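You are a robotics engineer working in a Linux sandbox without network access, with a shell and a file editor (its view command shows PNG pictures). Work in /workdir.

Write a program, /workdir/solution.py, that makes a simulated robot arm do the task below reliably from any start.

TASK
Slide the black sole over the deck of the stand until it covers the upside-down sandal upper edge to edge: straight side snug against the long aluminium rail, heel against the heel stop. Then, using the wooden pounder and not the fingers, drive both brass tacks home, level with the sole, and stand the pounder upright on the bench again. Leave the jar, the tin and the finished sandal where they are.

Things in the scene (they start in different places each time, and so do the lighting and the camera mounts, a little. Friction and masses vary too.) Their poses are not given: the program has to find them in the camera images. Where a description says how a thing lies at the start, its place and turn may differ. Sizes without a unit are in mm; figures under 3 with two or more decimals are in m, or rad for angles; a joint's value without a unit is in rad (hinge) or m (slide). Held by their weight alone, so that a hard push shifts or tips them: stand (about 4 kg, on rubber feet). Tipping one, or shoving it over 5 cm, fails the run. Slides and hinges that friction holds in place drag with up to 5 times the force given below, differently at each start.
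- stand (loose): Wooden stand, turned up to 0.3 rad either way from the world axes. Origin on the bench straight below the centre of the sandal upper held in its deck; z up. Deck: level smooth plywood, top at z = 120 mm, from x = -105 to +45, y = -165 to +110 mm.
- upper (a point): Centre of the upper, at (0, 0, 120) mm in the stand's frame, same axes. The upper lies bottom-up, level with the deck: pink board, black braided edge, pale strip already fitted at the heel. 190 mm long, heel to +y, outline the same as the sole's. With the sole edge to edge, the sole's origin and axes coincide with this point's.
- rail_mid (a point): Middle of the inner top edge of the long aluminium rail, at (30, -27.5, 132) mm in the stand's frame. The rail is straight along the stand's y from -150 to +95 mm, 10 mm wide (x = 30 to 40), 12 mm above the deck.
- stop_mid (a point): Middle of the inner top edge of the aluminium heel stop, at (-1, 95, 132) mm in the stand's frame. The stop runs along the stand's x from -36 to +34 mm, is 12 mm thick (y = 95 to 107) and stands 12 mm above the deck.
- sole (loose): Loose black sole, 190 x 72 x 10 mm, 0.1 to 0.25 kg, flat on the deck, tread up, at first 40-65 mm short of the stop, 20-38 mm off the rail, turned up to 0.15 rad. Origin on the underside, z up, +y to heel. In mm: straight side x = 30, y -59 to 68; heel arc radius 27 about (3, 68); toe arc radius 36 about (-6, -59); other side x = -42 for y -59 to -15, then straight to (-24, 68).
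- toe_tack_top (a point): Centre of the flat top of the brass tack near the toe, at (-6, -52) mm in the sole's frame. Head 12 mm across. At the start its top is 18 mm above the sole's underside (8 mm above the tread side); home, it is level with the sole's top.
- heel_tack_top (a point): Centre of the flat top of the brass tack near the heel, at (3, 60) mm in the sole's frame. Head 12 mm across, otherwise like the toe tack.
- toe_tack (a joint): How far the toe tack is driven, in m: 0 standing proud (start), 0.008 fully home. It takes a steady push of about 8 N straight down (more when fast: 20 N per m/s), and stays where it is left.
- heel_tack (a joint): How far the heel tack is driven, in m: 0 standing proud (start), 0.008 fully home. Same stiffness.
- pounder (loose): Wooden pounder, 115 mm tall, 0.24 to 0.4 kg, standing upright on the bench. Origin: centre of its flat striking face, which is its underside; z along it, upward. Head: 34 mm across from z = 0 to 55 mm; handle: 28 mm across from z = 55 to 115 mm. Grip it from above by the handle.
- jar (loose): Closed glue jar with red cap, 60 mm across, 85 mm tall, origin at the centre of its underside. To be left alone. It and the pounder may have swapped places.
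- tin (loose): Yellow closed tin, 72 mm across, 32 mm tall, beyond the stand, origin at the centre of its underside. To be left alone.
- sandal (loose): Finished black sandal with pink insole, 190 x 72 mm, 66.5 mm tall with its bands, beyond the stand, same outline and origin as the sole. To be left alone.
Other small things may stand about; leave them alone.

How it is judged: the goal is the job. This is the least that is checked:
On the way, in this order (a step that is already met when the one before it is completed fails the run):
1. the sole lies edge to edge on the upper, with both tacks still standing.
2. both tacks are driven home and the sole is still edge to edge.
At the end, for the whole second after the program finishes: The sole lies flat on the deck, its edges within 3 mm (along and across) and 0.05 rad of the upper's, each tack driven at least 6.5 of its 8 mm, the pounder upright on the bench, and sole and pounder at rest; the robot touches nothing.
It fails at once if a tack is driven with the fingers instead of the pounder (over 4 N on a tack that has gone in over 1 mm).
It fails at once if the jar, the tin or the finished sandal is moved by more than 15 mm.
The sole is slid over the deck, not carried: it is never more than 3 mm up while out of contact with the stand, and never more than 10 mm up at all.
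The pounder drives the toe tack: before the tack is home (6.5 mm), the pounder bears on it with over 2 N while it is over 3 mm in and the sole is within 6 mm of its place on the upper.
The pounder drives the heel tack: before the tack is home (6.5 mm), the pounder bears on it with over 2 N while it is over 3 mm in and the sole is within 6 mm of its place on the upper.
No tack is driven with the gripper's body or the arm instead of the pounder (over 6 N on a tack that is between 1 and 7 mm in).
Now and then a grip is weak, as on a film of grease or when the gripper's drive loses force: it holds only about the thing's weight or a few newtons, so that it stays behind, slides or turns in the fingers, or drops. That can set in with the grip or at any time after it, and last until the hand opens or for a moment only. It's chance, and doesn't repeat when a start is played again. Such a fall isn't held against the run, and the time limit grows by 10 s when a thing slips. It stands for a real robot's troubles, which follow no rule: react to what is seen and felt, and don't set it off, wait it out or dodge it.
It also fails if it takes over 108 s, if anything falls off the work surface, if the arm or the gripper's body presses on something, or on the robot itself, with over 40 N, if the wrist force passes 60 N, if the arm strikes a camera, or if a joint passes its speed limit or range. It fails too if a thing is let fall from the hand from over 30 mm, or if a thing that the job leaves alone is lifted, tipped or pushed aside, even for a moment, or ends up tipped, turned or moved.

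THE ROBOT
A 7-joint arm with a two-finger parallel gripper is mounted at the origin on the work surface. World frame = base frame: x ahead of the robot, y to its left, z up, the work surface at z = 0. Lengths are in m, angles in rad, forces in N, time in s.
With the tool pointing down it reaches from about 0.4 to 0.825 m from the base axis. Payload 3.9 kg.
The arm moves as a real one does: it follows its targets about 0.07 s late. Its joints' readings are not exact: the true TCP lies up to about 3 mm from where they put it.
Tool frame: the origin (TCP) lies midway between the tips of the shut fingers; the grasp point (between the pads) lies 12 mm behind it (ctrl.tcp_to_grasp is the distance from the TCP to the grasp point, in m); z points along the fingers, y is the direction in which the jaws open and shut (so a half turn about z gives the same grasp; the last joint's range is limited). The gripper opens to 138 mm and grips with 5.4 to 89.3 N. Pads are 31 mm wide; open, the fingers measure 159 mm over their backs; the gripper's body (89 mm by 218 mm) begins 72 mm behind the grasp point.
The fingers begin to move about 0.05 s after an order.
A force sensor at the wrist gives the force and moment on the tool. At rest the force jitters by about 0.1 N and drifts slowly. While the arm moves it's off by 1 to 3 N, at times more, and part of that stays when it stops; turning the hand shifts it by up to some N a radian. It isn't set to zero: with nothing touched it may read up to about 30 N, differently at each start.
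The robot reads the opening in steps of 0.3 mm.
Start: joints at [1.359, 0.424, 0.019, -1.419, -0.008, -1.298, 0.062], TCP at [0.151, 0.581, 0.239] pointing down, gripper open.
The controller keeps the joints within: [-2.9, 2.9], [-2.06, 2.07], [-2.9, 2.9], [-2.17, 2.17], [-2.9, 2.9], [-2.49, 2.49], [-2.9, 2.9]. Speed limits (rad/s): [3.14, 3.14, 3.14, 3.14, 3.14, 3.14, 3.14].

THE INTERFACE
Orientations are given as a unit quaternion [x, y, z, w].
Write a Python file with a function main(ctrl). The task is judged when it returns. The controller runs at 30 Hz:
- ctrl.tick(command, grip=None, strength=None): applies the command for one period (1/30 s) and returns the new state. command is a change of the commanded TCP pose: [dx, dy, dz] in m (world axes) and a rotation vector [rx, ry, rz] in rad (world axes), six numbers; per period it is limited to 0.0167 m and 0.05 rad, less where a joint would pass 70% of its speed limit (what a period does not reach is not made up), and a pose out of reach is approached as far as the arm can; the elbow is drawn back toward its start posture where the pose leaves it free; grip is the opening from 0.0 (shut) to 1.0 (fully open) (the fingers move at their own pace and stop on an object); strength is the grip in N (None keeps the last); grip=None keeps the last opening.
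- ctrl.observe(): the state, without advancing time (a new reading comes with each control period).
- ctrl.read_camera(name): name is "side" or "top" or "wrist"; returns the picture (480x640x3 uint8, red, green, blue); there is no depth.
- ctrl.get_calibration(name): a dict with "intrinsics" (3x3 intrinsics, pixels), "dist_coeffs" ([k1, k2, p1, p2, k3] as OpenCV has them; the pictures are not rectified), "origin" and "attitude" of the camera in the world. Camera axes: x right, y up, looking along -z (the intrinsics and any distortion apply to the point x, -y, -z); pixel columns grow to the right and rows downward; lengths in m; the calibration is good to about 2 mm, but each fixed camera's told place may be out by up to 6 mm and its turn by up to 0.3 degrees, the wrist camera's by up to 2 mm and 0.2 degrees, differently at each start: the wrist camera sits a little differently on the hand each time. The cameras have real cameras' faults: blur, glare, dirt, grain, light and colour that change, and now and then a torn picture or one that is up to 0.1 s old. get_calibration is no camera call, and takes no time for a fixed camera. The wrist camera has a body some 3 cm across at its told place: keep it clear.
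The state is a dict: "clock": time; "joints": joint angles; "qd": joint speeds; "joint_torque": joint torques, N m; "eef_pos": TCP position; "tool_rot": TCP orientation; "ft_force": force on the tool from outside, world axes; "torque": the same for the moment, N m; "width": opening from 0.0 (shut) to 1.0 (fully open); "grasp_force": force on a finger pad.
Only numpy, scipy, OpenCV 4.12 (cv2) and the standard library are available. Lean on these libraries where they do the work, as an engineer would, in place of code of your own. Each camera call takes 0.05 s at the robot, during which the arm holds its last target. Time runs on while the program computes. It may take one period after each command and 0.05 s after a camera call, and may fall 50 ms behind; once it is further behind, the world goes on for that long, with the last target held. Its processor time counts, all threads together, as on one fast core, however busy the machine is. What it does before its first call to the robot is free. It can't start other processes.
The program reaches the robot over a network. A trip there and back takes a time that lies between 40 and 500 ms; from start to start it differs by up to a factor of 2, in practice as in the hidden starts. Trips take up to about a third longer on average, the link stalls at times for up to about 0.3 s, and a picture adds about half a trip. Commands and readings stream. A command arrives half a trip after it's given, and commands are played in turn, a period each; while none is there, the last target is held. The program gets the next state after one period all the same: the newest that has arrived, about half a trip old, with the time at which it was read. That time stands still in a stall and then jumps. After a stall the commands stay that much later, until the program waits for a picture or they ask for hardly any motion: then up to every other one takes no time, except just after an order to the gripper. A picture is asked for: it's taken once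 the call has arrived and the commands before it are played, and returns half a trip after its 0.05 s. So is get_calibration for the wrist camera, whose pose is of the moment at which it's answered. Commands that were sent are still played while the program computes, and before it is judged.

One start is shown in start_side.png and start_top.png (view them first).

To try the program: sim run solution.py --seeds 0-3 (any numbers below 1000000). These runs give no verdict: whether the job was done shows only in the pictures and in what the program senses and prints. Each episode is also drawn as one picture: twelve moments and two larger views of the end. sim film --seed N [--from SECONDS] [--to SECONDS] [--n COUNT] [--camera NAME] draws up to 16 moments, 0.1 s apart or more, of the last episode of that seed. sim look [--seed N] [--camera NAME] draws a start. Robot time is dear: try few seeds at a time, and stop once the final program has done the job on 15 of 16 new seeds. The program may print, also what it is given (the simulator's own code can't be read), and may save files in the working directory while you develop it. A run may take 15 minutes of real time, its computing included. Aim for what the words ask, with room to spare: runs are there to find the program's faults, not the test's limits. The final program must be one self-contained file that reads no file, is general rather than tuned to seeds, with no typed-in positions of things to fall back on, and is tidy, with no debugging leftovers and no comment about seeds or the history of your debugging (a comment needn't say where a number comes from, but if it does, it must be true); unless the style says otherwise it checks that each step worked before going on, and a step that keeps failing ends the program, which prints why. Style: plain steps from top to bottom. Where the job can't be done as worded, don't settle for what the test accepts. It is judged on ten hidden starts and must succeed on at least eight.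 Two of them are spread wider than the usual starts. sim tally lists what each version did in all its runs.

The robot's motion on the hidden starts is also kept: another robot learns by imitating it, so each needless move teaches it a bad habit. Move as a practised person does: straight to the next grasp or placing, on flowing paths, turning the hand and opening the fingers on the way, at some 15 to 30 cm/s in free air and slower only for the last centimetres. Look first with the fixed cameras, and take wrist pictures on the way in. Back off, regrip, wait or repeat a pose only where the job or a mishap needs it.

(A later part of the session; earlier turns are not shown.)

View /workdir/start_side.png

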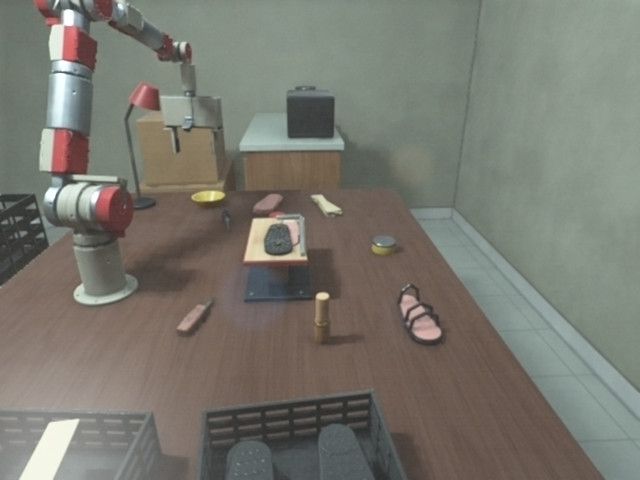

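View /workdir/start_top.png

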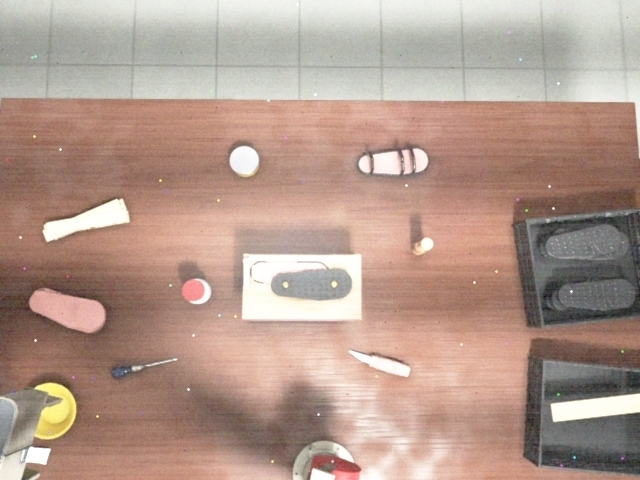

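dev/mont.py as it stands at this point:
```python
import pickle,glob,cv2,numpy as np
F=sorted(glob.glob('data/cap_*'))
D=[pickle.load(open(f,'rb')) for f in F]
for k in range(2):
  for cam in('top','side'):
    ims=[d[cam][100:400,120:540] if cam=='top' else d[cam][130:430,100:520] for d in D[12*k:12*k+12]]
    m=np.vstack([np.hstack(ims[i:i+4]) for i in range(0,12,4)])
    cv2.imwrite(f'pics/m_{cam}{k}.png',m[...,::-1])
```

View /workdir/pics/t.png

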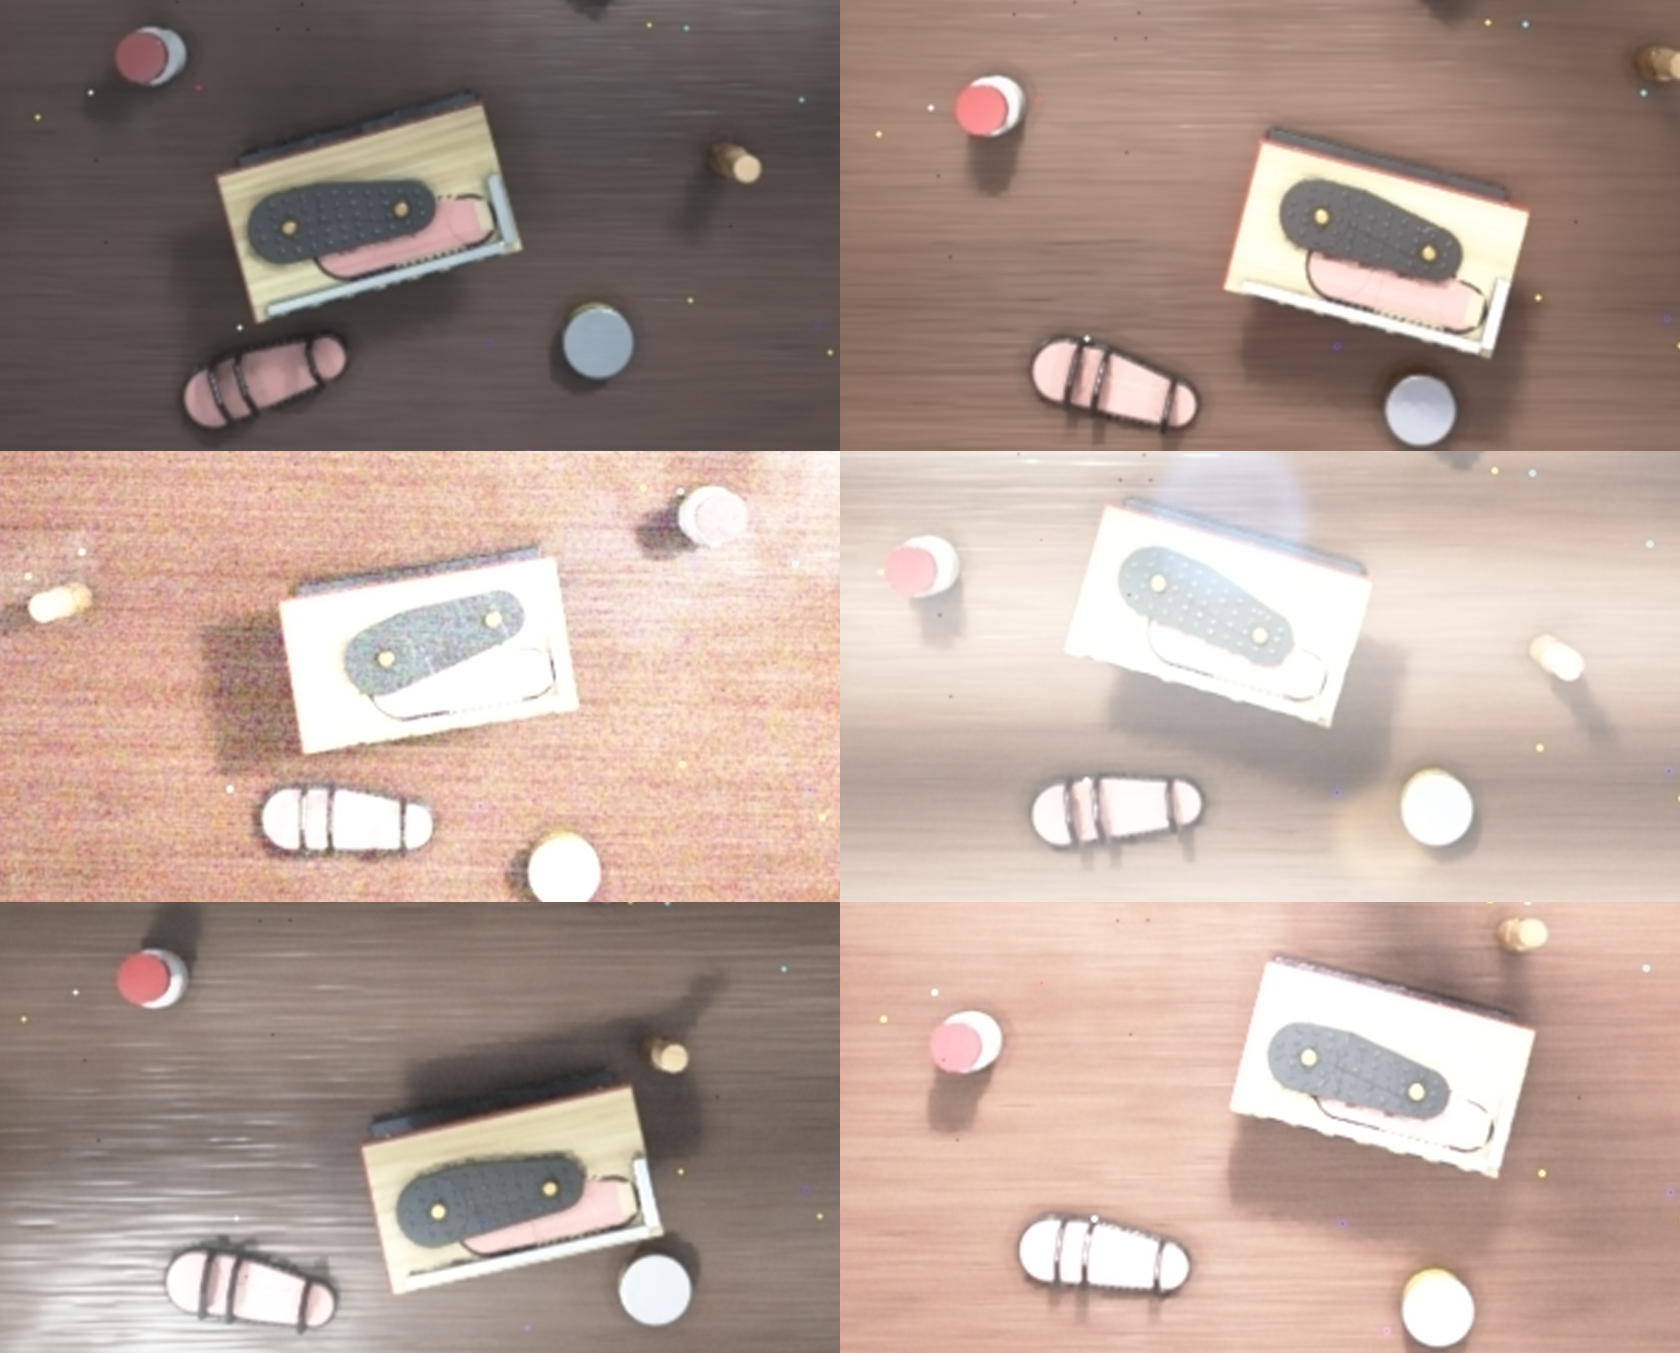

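```bash
cd /workdir; cat > dev/vision.py <<'E'
import cv2
import numpy as np
from scipy.ndimage import map_coordinates
from scipy.optimize import least_squares
from scipy.spatial.transform import Rotation

DECK_Z, SOLE_Z, POUNDER_H = 0.120, 0.130, 0.115
HANDLE_R, HEAD_R, HEAD_H = 0.014, 0.017, 0.055
TACKS = {"toe": np.array([-0.006, -0.052]), "heel": np.array([0.003, 0.060])}


def turn(angle):
    c, s = np.cos(angle), np.sin(angle)
    return np.array([[c, -s], [s, c]])


def place(pose, xy):
    """Points of a frame with planar pose (x, y, yaw), in the world."""
    return np.asarray(xy) @ turn(pose[2]).T + pose[:2]


def relative(frame, pose):
    return np.r_[(pose[:2] - frame[:2]) @ turn(frame[2]), pose[2] - frame[2]]


def at_height(xy, z):
    xy = np.asarray(xy)
    return np.concatenate([xy, np.broadcast_to(z, xy.shape[:-1])[..., None]], -1)


def line(a, b, z, step=0.004):
    """Outline points (x, y, z, nx, ny) from a to b (mm), with normals to the left."""
    a, b = np.array(a) / 1000, np.array(b) / 1000
    n = int(np.linalg.norm(b - a) / step)
    along = (b - a) / np.linalg.norm(b - a)
    xy = a + np.outer((np.arange(n) + 0.5) / n, b - a)
    return np.c_[xy, np.full(n, z), np.tile([-along[1], along[0]], (n, 1))]


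def arc(centre, radius, start, stop, z, step=0.004):
    """Outline points along an arc (mm, degrees), with outward normals."""
    n = int(radius / 1000 * np.radians(stop - start) / step)
    angles = np.radians(start + (stop - start) * (np.arange(n) + 0.5) / n)
    normal = np.c_[np.cos(angles), np.sin(angles)]
    return np.c_[(centre + radius * normal) / 1000, np.full(n, z), normal]


INWARD = np.array([1, 1, 1, -1, -1])
# The normals of an outline point to its brighter side.
DECK = np.vstack([line((-105, -165), (45, -165), DECK_Z), line((45, -165), (45, 110), DECK_Z),
                  line((45, 110), (-105, 110), DECK_Z), line((-105, 110), (-105, -165), DECK_Z)])
SOLE = np.vstack([line((30, 68), (30, -59), SOLE_Z), arc((3, 68), 27, 0, 180, SOLE_Z),
                  arc((-6, -59), 36, 180, 360, SOLE_Z), line((-42, -59), (-42, -15), SOLE_Z),
                  line((-42, -15), (-24, 68), SOLE_Z)])
HANDLE_TOP = arc((0, 0), 14, 0, 360, POUNDER_H, 0.002) * INWARD


class View:
    """A picture with the calibration that belongs to it."""

    def __init__(self, picture, calibration):
        self.rgb = cv2.medianBlur(np.ascontiguousarray(picture), 3).astype(np.float32)
        self.matrix = np.asarray(calibration["intrinsics"], float)
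        self.k1, self.k2 = calibration["dist_coeffs"][:2]
        self.origin = np.asarray(calibration["origin"], float)
        self.axes = Rotation.from_quat(calibration["attitude"]).as_matrix() * [1, -1, -1]
        self.grey = cv2.GaussianBlur(self.rgb[..., 1], (0, 0), 0.7)

    def project(self, points):
        local = (points - self.origin) @ self.axes
        ray = local[..., :2] / np.maximum(local[..., 2:], 1e-3)
        r2 = (ray ** 2).sum(-1, keepdims=True)
        return ray * (1 + self.k1 * r2 + self.k2 * r2 ** 2) * np.diag(self.matrix)[:2] + self.matrix[:2, 2]

    def sample(self, points, image=None):
        uv = self.project(points).astype(np.float32)
        return cv2.remap(self.grey if image is None else image, uv, None, cv2.INTER_LINEAR, borderMode=cv2.BORDER_REPLICATE)


def edge_scores(view, outline, low, high, yaws, cell, image=None):
    """Agreement (-1 to 1) of the picture's edges with a level outline, for each yaw and grid position."""
    half = int(np.linalg.norm(outline[:, :2], axis=1).max() / cell) + 2
    size = np.ceil((np.asarray(high) - low) / cell).astype(int) + 1
    grid = np.dstack(np.meshgrid(*[low[i] + cell * np.arange(-half, size[i] + half) for i in (0, 1)], indexing="ij"))
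    plan = cv2.GaussianBlur(view.sample(at_height(grid, outline[0, 2]), image), (0, 0), 1.0)
    slope = np.dstack(np.gradient(plan))
    strength = np.linalg.norm(slope, axis=2, keepdims=True)
    slope = (slope / (strength + 3 * np.median(strength) + 0.5)).astype(np.float32)
    scores = []
    for yaw in yaws:
        template = np.zeros((2 * half + 1, 2 * half + 1, 2), np.float32)
        cells = np.rint(outline[:, :2] @ turn(yaw).T / cell).astype(int) + half
        np.add.at(template, tuple(cells.T), outline[:, 3:] @ turn(yaw).T / len(outline))
        scores.append(cv2.matchTemplate(slope, template, cv2.TM_CCORR))
    return np.array(scores), grid[half:-half, half:-half]


def search(view, outline, low, high, yaws, cell):
    scores, grid = edge_scores(view, outline, low, high, yaws, cell)
    k, i, j = np.unravel_index(scores.argmax(), scores.shape)
    return np.r_[grid[i, j], yaws[k]], scores.max()


def refine(view, outline, pose, reaches=(0.006, 0.003), tol=0.0015):
    """Fit an outline to the nearest edges. Returns the pose and the share of the outline that fits."""
    for reach in reaches:
        offsets = np.linspace(-reach, reach, 41)
        xy, normal = place(pose, outline[:, :2]), outline[:, 3:] @ turn(pose[2]).T
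        probes = at_height(xy[:, None] + offsets[:, None] * normal[:, None], outline[:, 2:3])
        rise = np.gradient(cv2.GaussianBlur(view.sample(probes), (0, 1), 2.0), axis=1)
        peak = rise.max(1)
        near = np.maximum(rise - 0.7 * peak[:, None], 0) * (np.abs(np.arange(41) - rise.argmax(1)[:, None]) < 8)
        found = xy + normal * (near @ offsets / (near.sum(1) + 1e-9))[:, None]
        good = peak > 0.2 * max(np.percentile(peak, 75), 0.1)
        if good.sum() < 8:
            return pose, 0.0
        start = pose

        def misfit(p):
            gaps = ((place(p, outline[good, :2]) - found[good]) * normal[good]).sum(1)
            return np.r_[gaps, 1e-3 * (p - start)]
        pose = least_squares(misfit, pose, loss="cauchy", f_scale=0.0007, x_scale=[1, 1, 10], max_nfev=12).x
    return pose, (np.abs(misfit(pose)[:-3]) < tol).sum() / len(outline)


def find_stand(view):
    pose, s = search(view, DECK, (0.35, -0.3), (0.85, 0.3), np.arange(-0.5, 0.51, 0.04), 0.005)
    return (*refine(view, DECK, pose, (0.008, 0.005)), s)


def find_sole(view, stand):
    centre = place(stand, (-0.025, -0.04))
    pose, s = search(view, SOLE, centre - 0.06, centre + 0.06, stand[2] + np.arange(-0.3, 0.31, 0.05), 0.003)
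    return (*refine(view, SOLE, pose), s)
E
cat > dev/t1.py <<'E'
import sys;sys.path.insert(0,'dev')
from vision import *
import pickle,glob,time
np.set_printoptions(precision=4,suppress=True,linewidth=200)
cv2.setNumThreads(1)
D=[pickle.load(open(f,'rb')) for f in sorted(glob.glob('data/cap_*'))]
for i,d in enumerate(D):
    t=time.process_time()
    v=View(d['top'],d['top_cal']); st,q,s=find_stand(v); so,q2,s2=find_sole(v,st)
    t1=time.process_time()-t
    sc,g=edge_scores(v,HANDLE_TOP,(0.25,-.5),(.85,.5),[0],0.002)
    sc=sc[0]; loc=(g-st[:2])@turn(st[2]); sc[(loc[...,0]>-.115)&(loc[...,0]<.055)&(loc[...,1]>-.175)&(loc[...,1]<.12)]=0
    pk=np.argwhere((sc==cv2.dilate(sc,np.ones((15,15))))&(sc>.2)); pk=sorted(pk,key=lambda p:-sc[tuple(p)])[:3]
    print(i,st,'%.2f %.2f'%(q,s),relative(st,so),'%.2f %.2f  t%.2f'%(q2,s2,t1),[(g[tuple(p)].round(3).tolist(),round(float(sc[tuple(p)]),2)) for p in pk],loc[tuple(pk[0])])
E
python3 dev/t1.py
```

```text
0 [ 0.5841 -0.0166  0.2682] 0.80 0.90 [-0.0316 -0.0546 -0.0254] 0.87 0.76  t0.09 [([0.52, 0.328], 0.91), ([0.71, -0.09], 0.83), ([0.252, -0.174], 0.72)] [0.0295 0.3493]
1 [ 0.6405 -0.0148 -0.2954] 0.81 0.85 [-0.0328 -0.057  -0.1651] 0.49 0.62  t0.09 [([0.53, -0.34], 0.79), ([0.73, -0.058], 0.75), ([0.262, -0.18], 0.72)] [-0.011  -0.3433]
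2 [0.4662 0.0436 0.049 ] 0.77 0.87 [-0.0363 -0.0549 -0.1066] 0.81 0.83  t0.09 [([0.384, -0.292], 0.81), ([0.756, -0.106], 0.78), ([0.796, -0.242], 0.63)] [-0.0985 -0.3312]
3 [ 0.5081  0.1083 -0.2463] 0.81 0.90 [-0.0275 -0.0308  0.286 ] 0.45 0.72  t0.09 [([0.542, -0.28], 0.84), ([0.742, -0.014], 0.76), ([0.264, -0.18], 0.69)] [ 0.1275 -0.3683]
4 [ 0.6472 -0.065  -0.132 ] 0.92 0.87 [-0.036  -0.0555 -0.1332] 0.96 0.78  t0.09 [([0.736, -0.06], 0.8), ([0.434, -0.37], 0.8), ([0.256, -0.178], 0.74)] [0.0874 0.0166]
5 [ 0.6354  0.1353 -0.2572] 0.98 0.89 [-0.0438 -0.0378  0.0041] 0.77 0.81  t0.09 [([0.416, 0.424], 0.84), ([0.758, -0.076], 0.75), ([0.252, -0.18], 0.68)] [-0.2856  0.2234]
6 [ 0.5893 -0.0007 -0.1644] 0.98 0.89 [-0.0335 -0.0434  0.0997] 0.78 0.72  t0.09 [([0.394, 0.362], 0.86), ([0.738, -0.042], 0.79), ([0.258, -0.184], 0.72)] [-0.2521  0.3258]
7 [ 0.6046 -0.0286 -0.0708] 0.84 0.87 [-0.0177 -0.0488 -0.0389] 0.82 0.74  t0.09 [([0.522, -0.314], 0.86), ([0.764, -0.134], 0.76), ([0.258, -0.186], 0.68)] [-0.0622 -0.2905]
8 [ 0.5095 -0.0226  0.1698] 0.79 0.89 [-0.0202 -0.0535 -0.0417] 0.88 0.79  t0.09 [([0.342, -0.376], 0.91), ([0.784, -0.068], 0.7), ([0.258, -0.184], 0.7)] [-0.2248 -0.32  ]
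9 [0.5793 0.0423 0.1468] 0.40 0.72 [-0.0433 -0.0224  0.3042] 0.73 0.63  t0.09 [([0.262, -0.18], 0.61), ([0.506, -0.378], 0.59), ([0.72, -0.002], 0.55)] [-0.3464 -0.1735]
10 [ 0.5233 -0.0536 -0.2134] 0.91 0.89 [-0.0279 -0.0237 -0.0872] 0.49 0.70  t0.09 [([0.476, 0.29], 0.88), ([0.73, -0.11], 0.79), ([0.258, -0.182], 0.72)] [-0.119   0.3258]
11 [ 0.55   -0.0246 -0.2795] 0.78 0.66 [-0.0327 -0.0394 -0.1189] 0.91 0.62  t0.09 [([0.704, -0.072], 0.72), ([0.73, -0.208], 0.58), ([0.564, 0.31], 0.58)] [ 0.161  -0.0031]
12 [ 0.6435  0.1056 -0.1966] 0.58 0.88 [-0.0394 -0.0283 -0.038 ] 0.87 0.74  t0.09 [([0.406, 0.254], 0.84), ([0.726, -0.018], 0.82), ([0.26, -0.176], 0.71)] [-0.2619  0.0992]
13 [ 0.6197  0.1151 -0.1437] 0.91 0.88 [-0.0363 -0.0428 -0.1497] 0.98 0.79  t0.09 [([0.438, 0.25], 0.86), ([0.744, -0.066], 0.74), ([0.264, -0.18], 0.64)] [-0.1991  0.1075]
14 [0.6614 0.1248 0.2189] 0.97 0.84 [-0.0281 -0.0495  0.0691] 0.74 0.72  t0.09 [([0.508, 0.254], 0.86), ([0.754, -0.1], 0.7), ([0.258, -0.178], 0.68)] [-0.1217  0.1594]
15 [ 0.5353  0.0995 -0.2704] 0.90 0.89 [-0.0499 -0.0429 -0.0315] 0.89 0.77  t0.09 [([0.392, 0.318], 0.86), ([0.746, -0.098], 0.76), ([0.258, -0.18], 0.72)] [-0.1965  0.1723]
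16 [ 0.6393  0.0608 -0.0979] 0.63 0.85 [-0.0381 -0.0365  0.1804] 0.99 0.77  t0.09 [([0.732, -0.112], 0.76), ([0.526, 0.442], 0.75), ([0.254, -0.188], 0.65)] [ 0.1091 -0.163 ]
17 [ 0.558   0.1267 -0.0804] 0.90 0.85 [-0.0322 -0.0563  0.0371] 0.93 0.80  t0.09 [([0.396, 0.336], 0.84), ([0.708, -0.032], 0.77), ([0.254, -0.174], 0.71)] [-0.1783  0.1957]
18 [ 0.5516  0.1402 -0.2538] 0.62 0.81 [-0.0163 -0.0492  0.033 ] 0.72 0.74  t0.09 [([0.38, 0.274], 0.77), ([0.718, -0.086], 0.67), ([0.28, -0.112], 0.58)] [-0.1997  0.0864]
19 [ 0.5947 -0.0231 -0.2612] 0.98 0.92 [-0.0321 -0.0457  0.0145] 0.93 0.79  t0.09 [([0.524, 0.354], 0.83), ([0.71, -0.082], 0.81), ([0.264, -0.178], 0.69)] [-0.1657  0.3461]
20 [ 0.4878 -0.0095  0.0101] 0.72 0.80 [-0.0297 -0.0606  0.1454] 0.81 0.79  t0.09 [([0.472, -0.306], 0.87), ([0.752, -0.102], 0.74), ([0.256, -0.188], 0.65)] [-0.0188 -0.2963]
21 [ 0.6735 -0.0301 -0.2591] 0.52 0.86 [-0.0274 -0.0422 -0.1086] 0.88 0.72  t0.09 [([0.484, -0.32], 0.85), ([0.788, -0.058], 0.78), ([0.264, -0.176], 0.72)] [-0.1089 -0.3288]
22 [ 0.5551 -0.091   0.0888] 0.69 0.84 [-0.0278 -0.0494  0.0848] 0.49 0.66  t0.09 [([0.518, 0.376], 0.86), ([0.72, -0.1], 0.78), ([0.256, -0.184], 0.7)] [0.0045 0.4685]
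23 [ 0.6786  0.0346 -0.238 ] 0.47 0.78 [-0.0254 -0.0413 -0.0859] 0.90 0.69  t0.09 [([0.386, 0.314], 0.82), ([0.258, -0.186], 0.71), ([0.754, -0.086], 0.66)] [-0.3502  0.2026]
```

```bash
cd /workdir; cat > dev/t2.py <<'E'
import sys;sys.path.insert(0,'dev')
from vision import *
import pickle,glob,time
def draw(im,v,outl,pose,col,k,off):
    for u in v.project(at_height(place(pose,outl[:,:2]),outl[:,2])): cv2.circle(im,tuple(np.rint((u-off+.5)*k-.5).astype(int)),1,col,-1)
if __name__=='__main__':
  D=[pickle.load(open(f,'rb')) for f in sorted(glob.glob('data/cap_*'))]
  ims=[]
  for i in (1,3,9,10,12,21,22,23,16):
    d=D[i];v=View(d['top'],d['top_cal']); st,q,s=find_stand(v); so,q2,s2=find_sole(v,st)
    c=(v.project(at_height(place(st,(-.03,-.03)),.12))-(75,55)).astype(int)
    im=cv2.resize(d['top'][c[1]:c[1]+110,c[0]:c[0]+150],None,fx=4,fy=4,interpolation=cv2.INTER_CUBIC)
    draw(im,v,DECK,st,(0,0,255),4,c);draw(im,v,SOLE,so,(0,255,0),4,c); ims.append(im)
  cv2.imwrite('pics/t.png',np.vstack([np.hstack(ims[i:i+3]) for i in (0,3,6)])[...,::-1])
E
python3 dev/t2.py
```

View /workdir/pics/t.png

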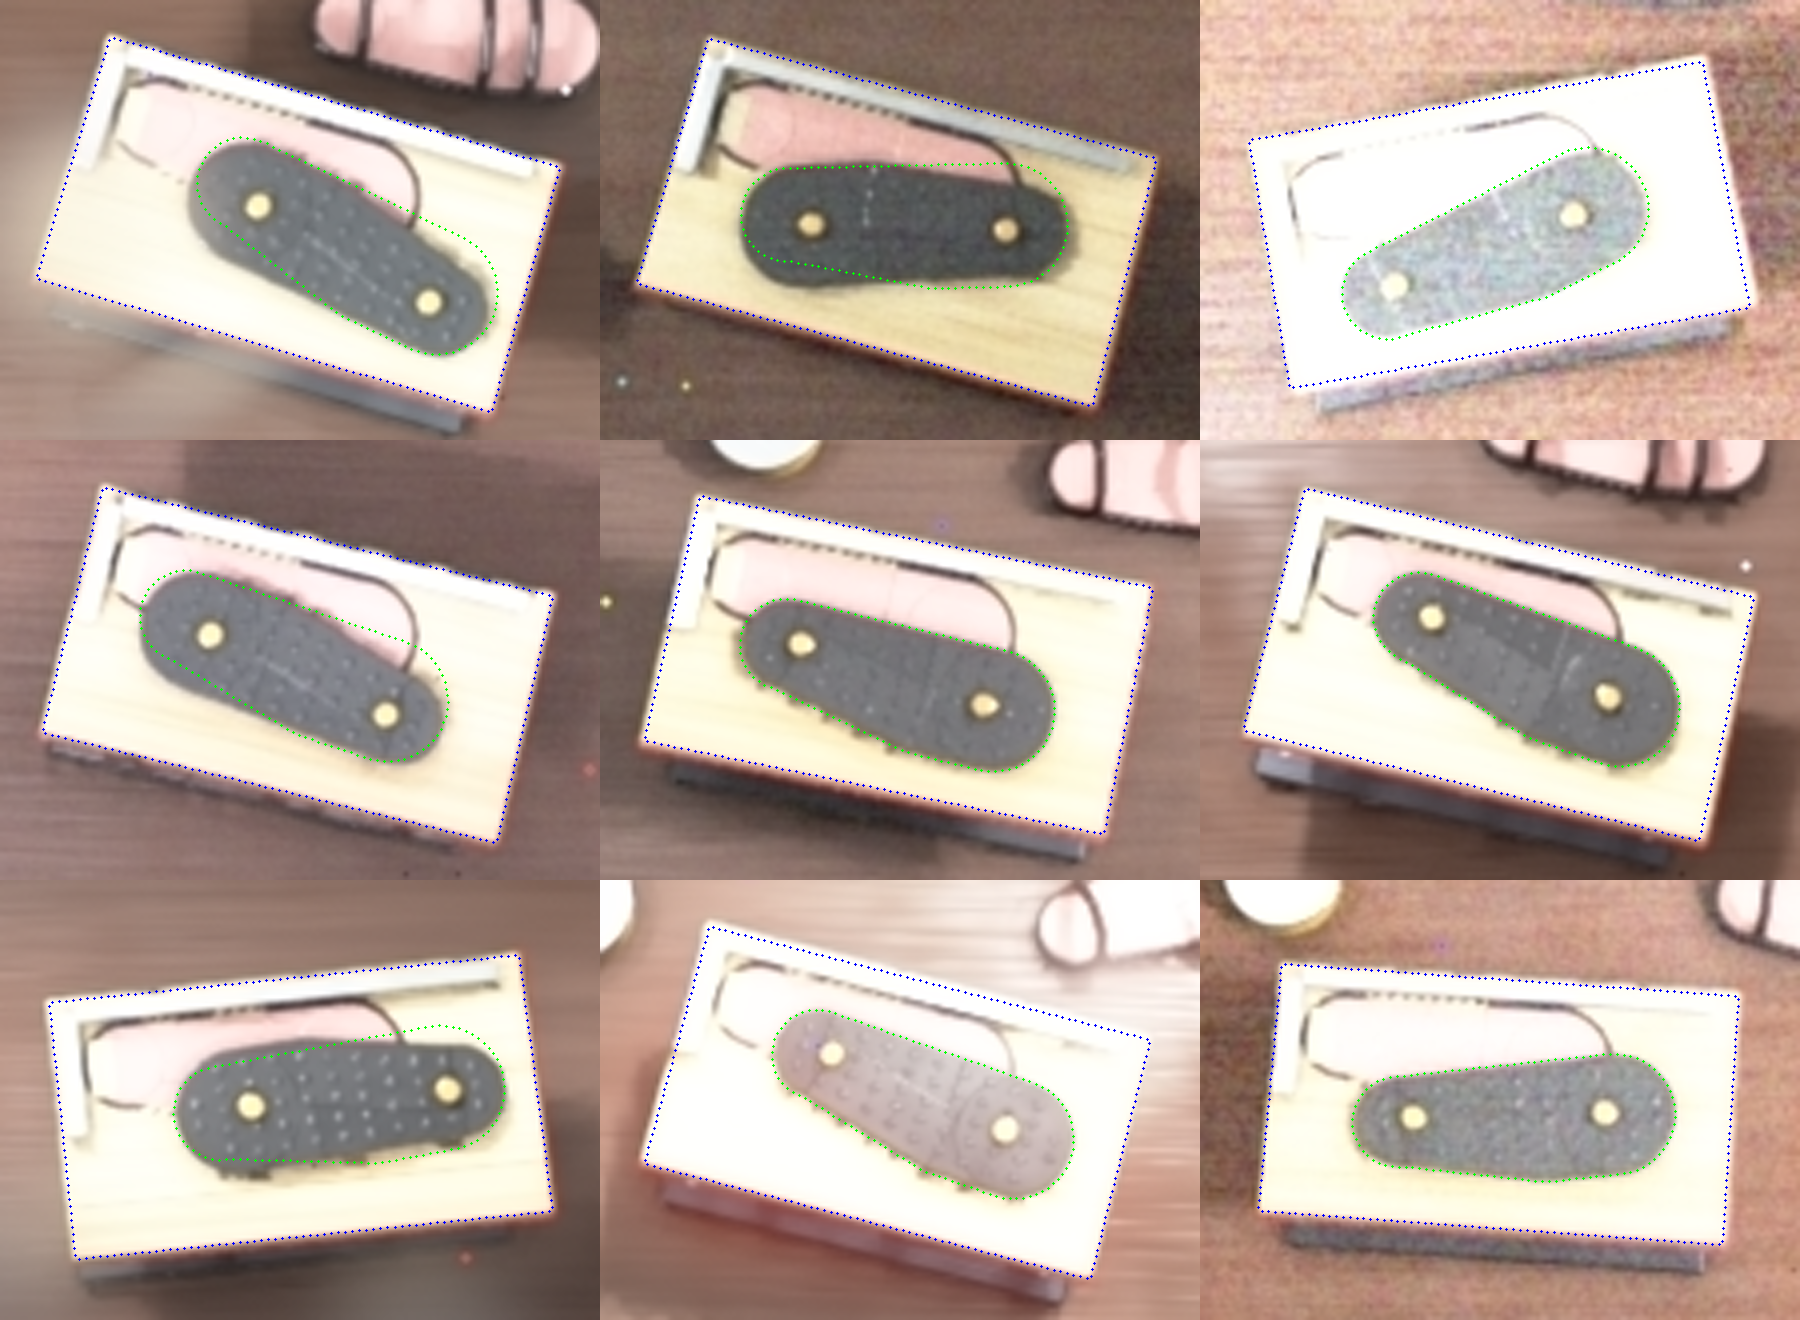

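```bash
cd /workdir; mkdir -p data/looks; for s in $(seq 100 159); do p=$(sim look --seed $s --camera top | awk '{print $2}'); mv $p data/looks/top_$s.png; done; python3 - <<'E'
import cv2,numpy as np
for k in range(2):
    ims=[cv2.imread(f'data/looks/top_{s}.png')[120:380,130:530] for s in range(100+30*k,130+30*k)]
    cv2.imwrite(f'pics/l{k}.png',np.vstack([np.hstack(ims[i:i+5]) for i in range(0,30,5)]))
E
```

View /workdir/pics/l0.png

View /workdir/pics/l1.png

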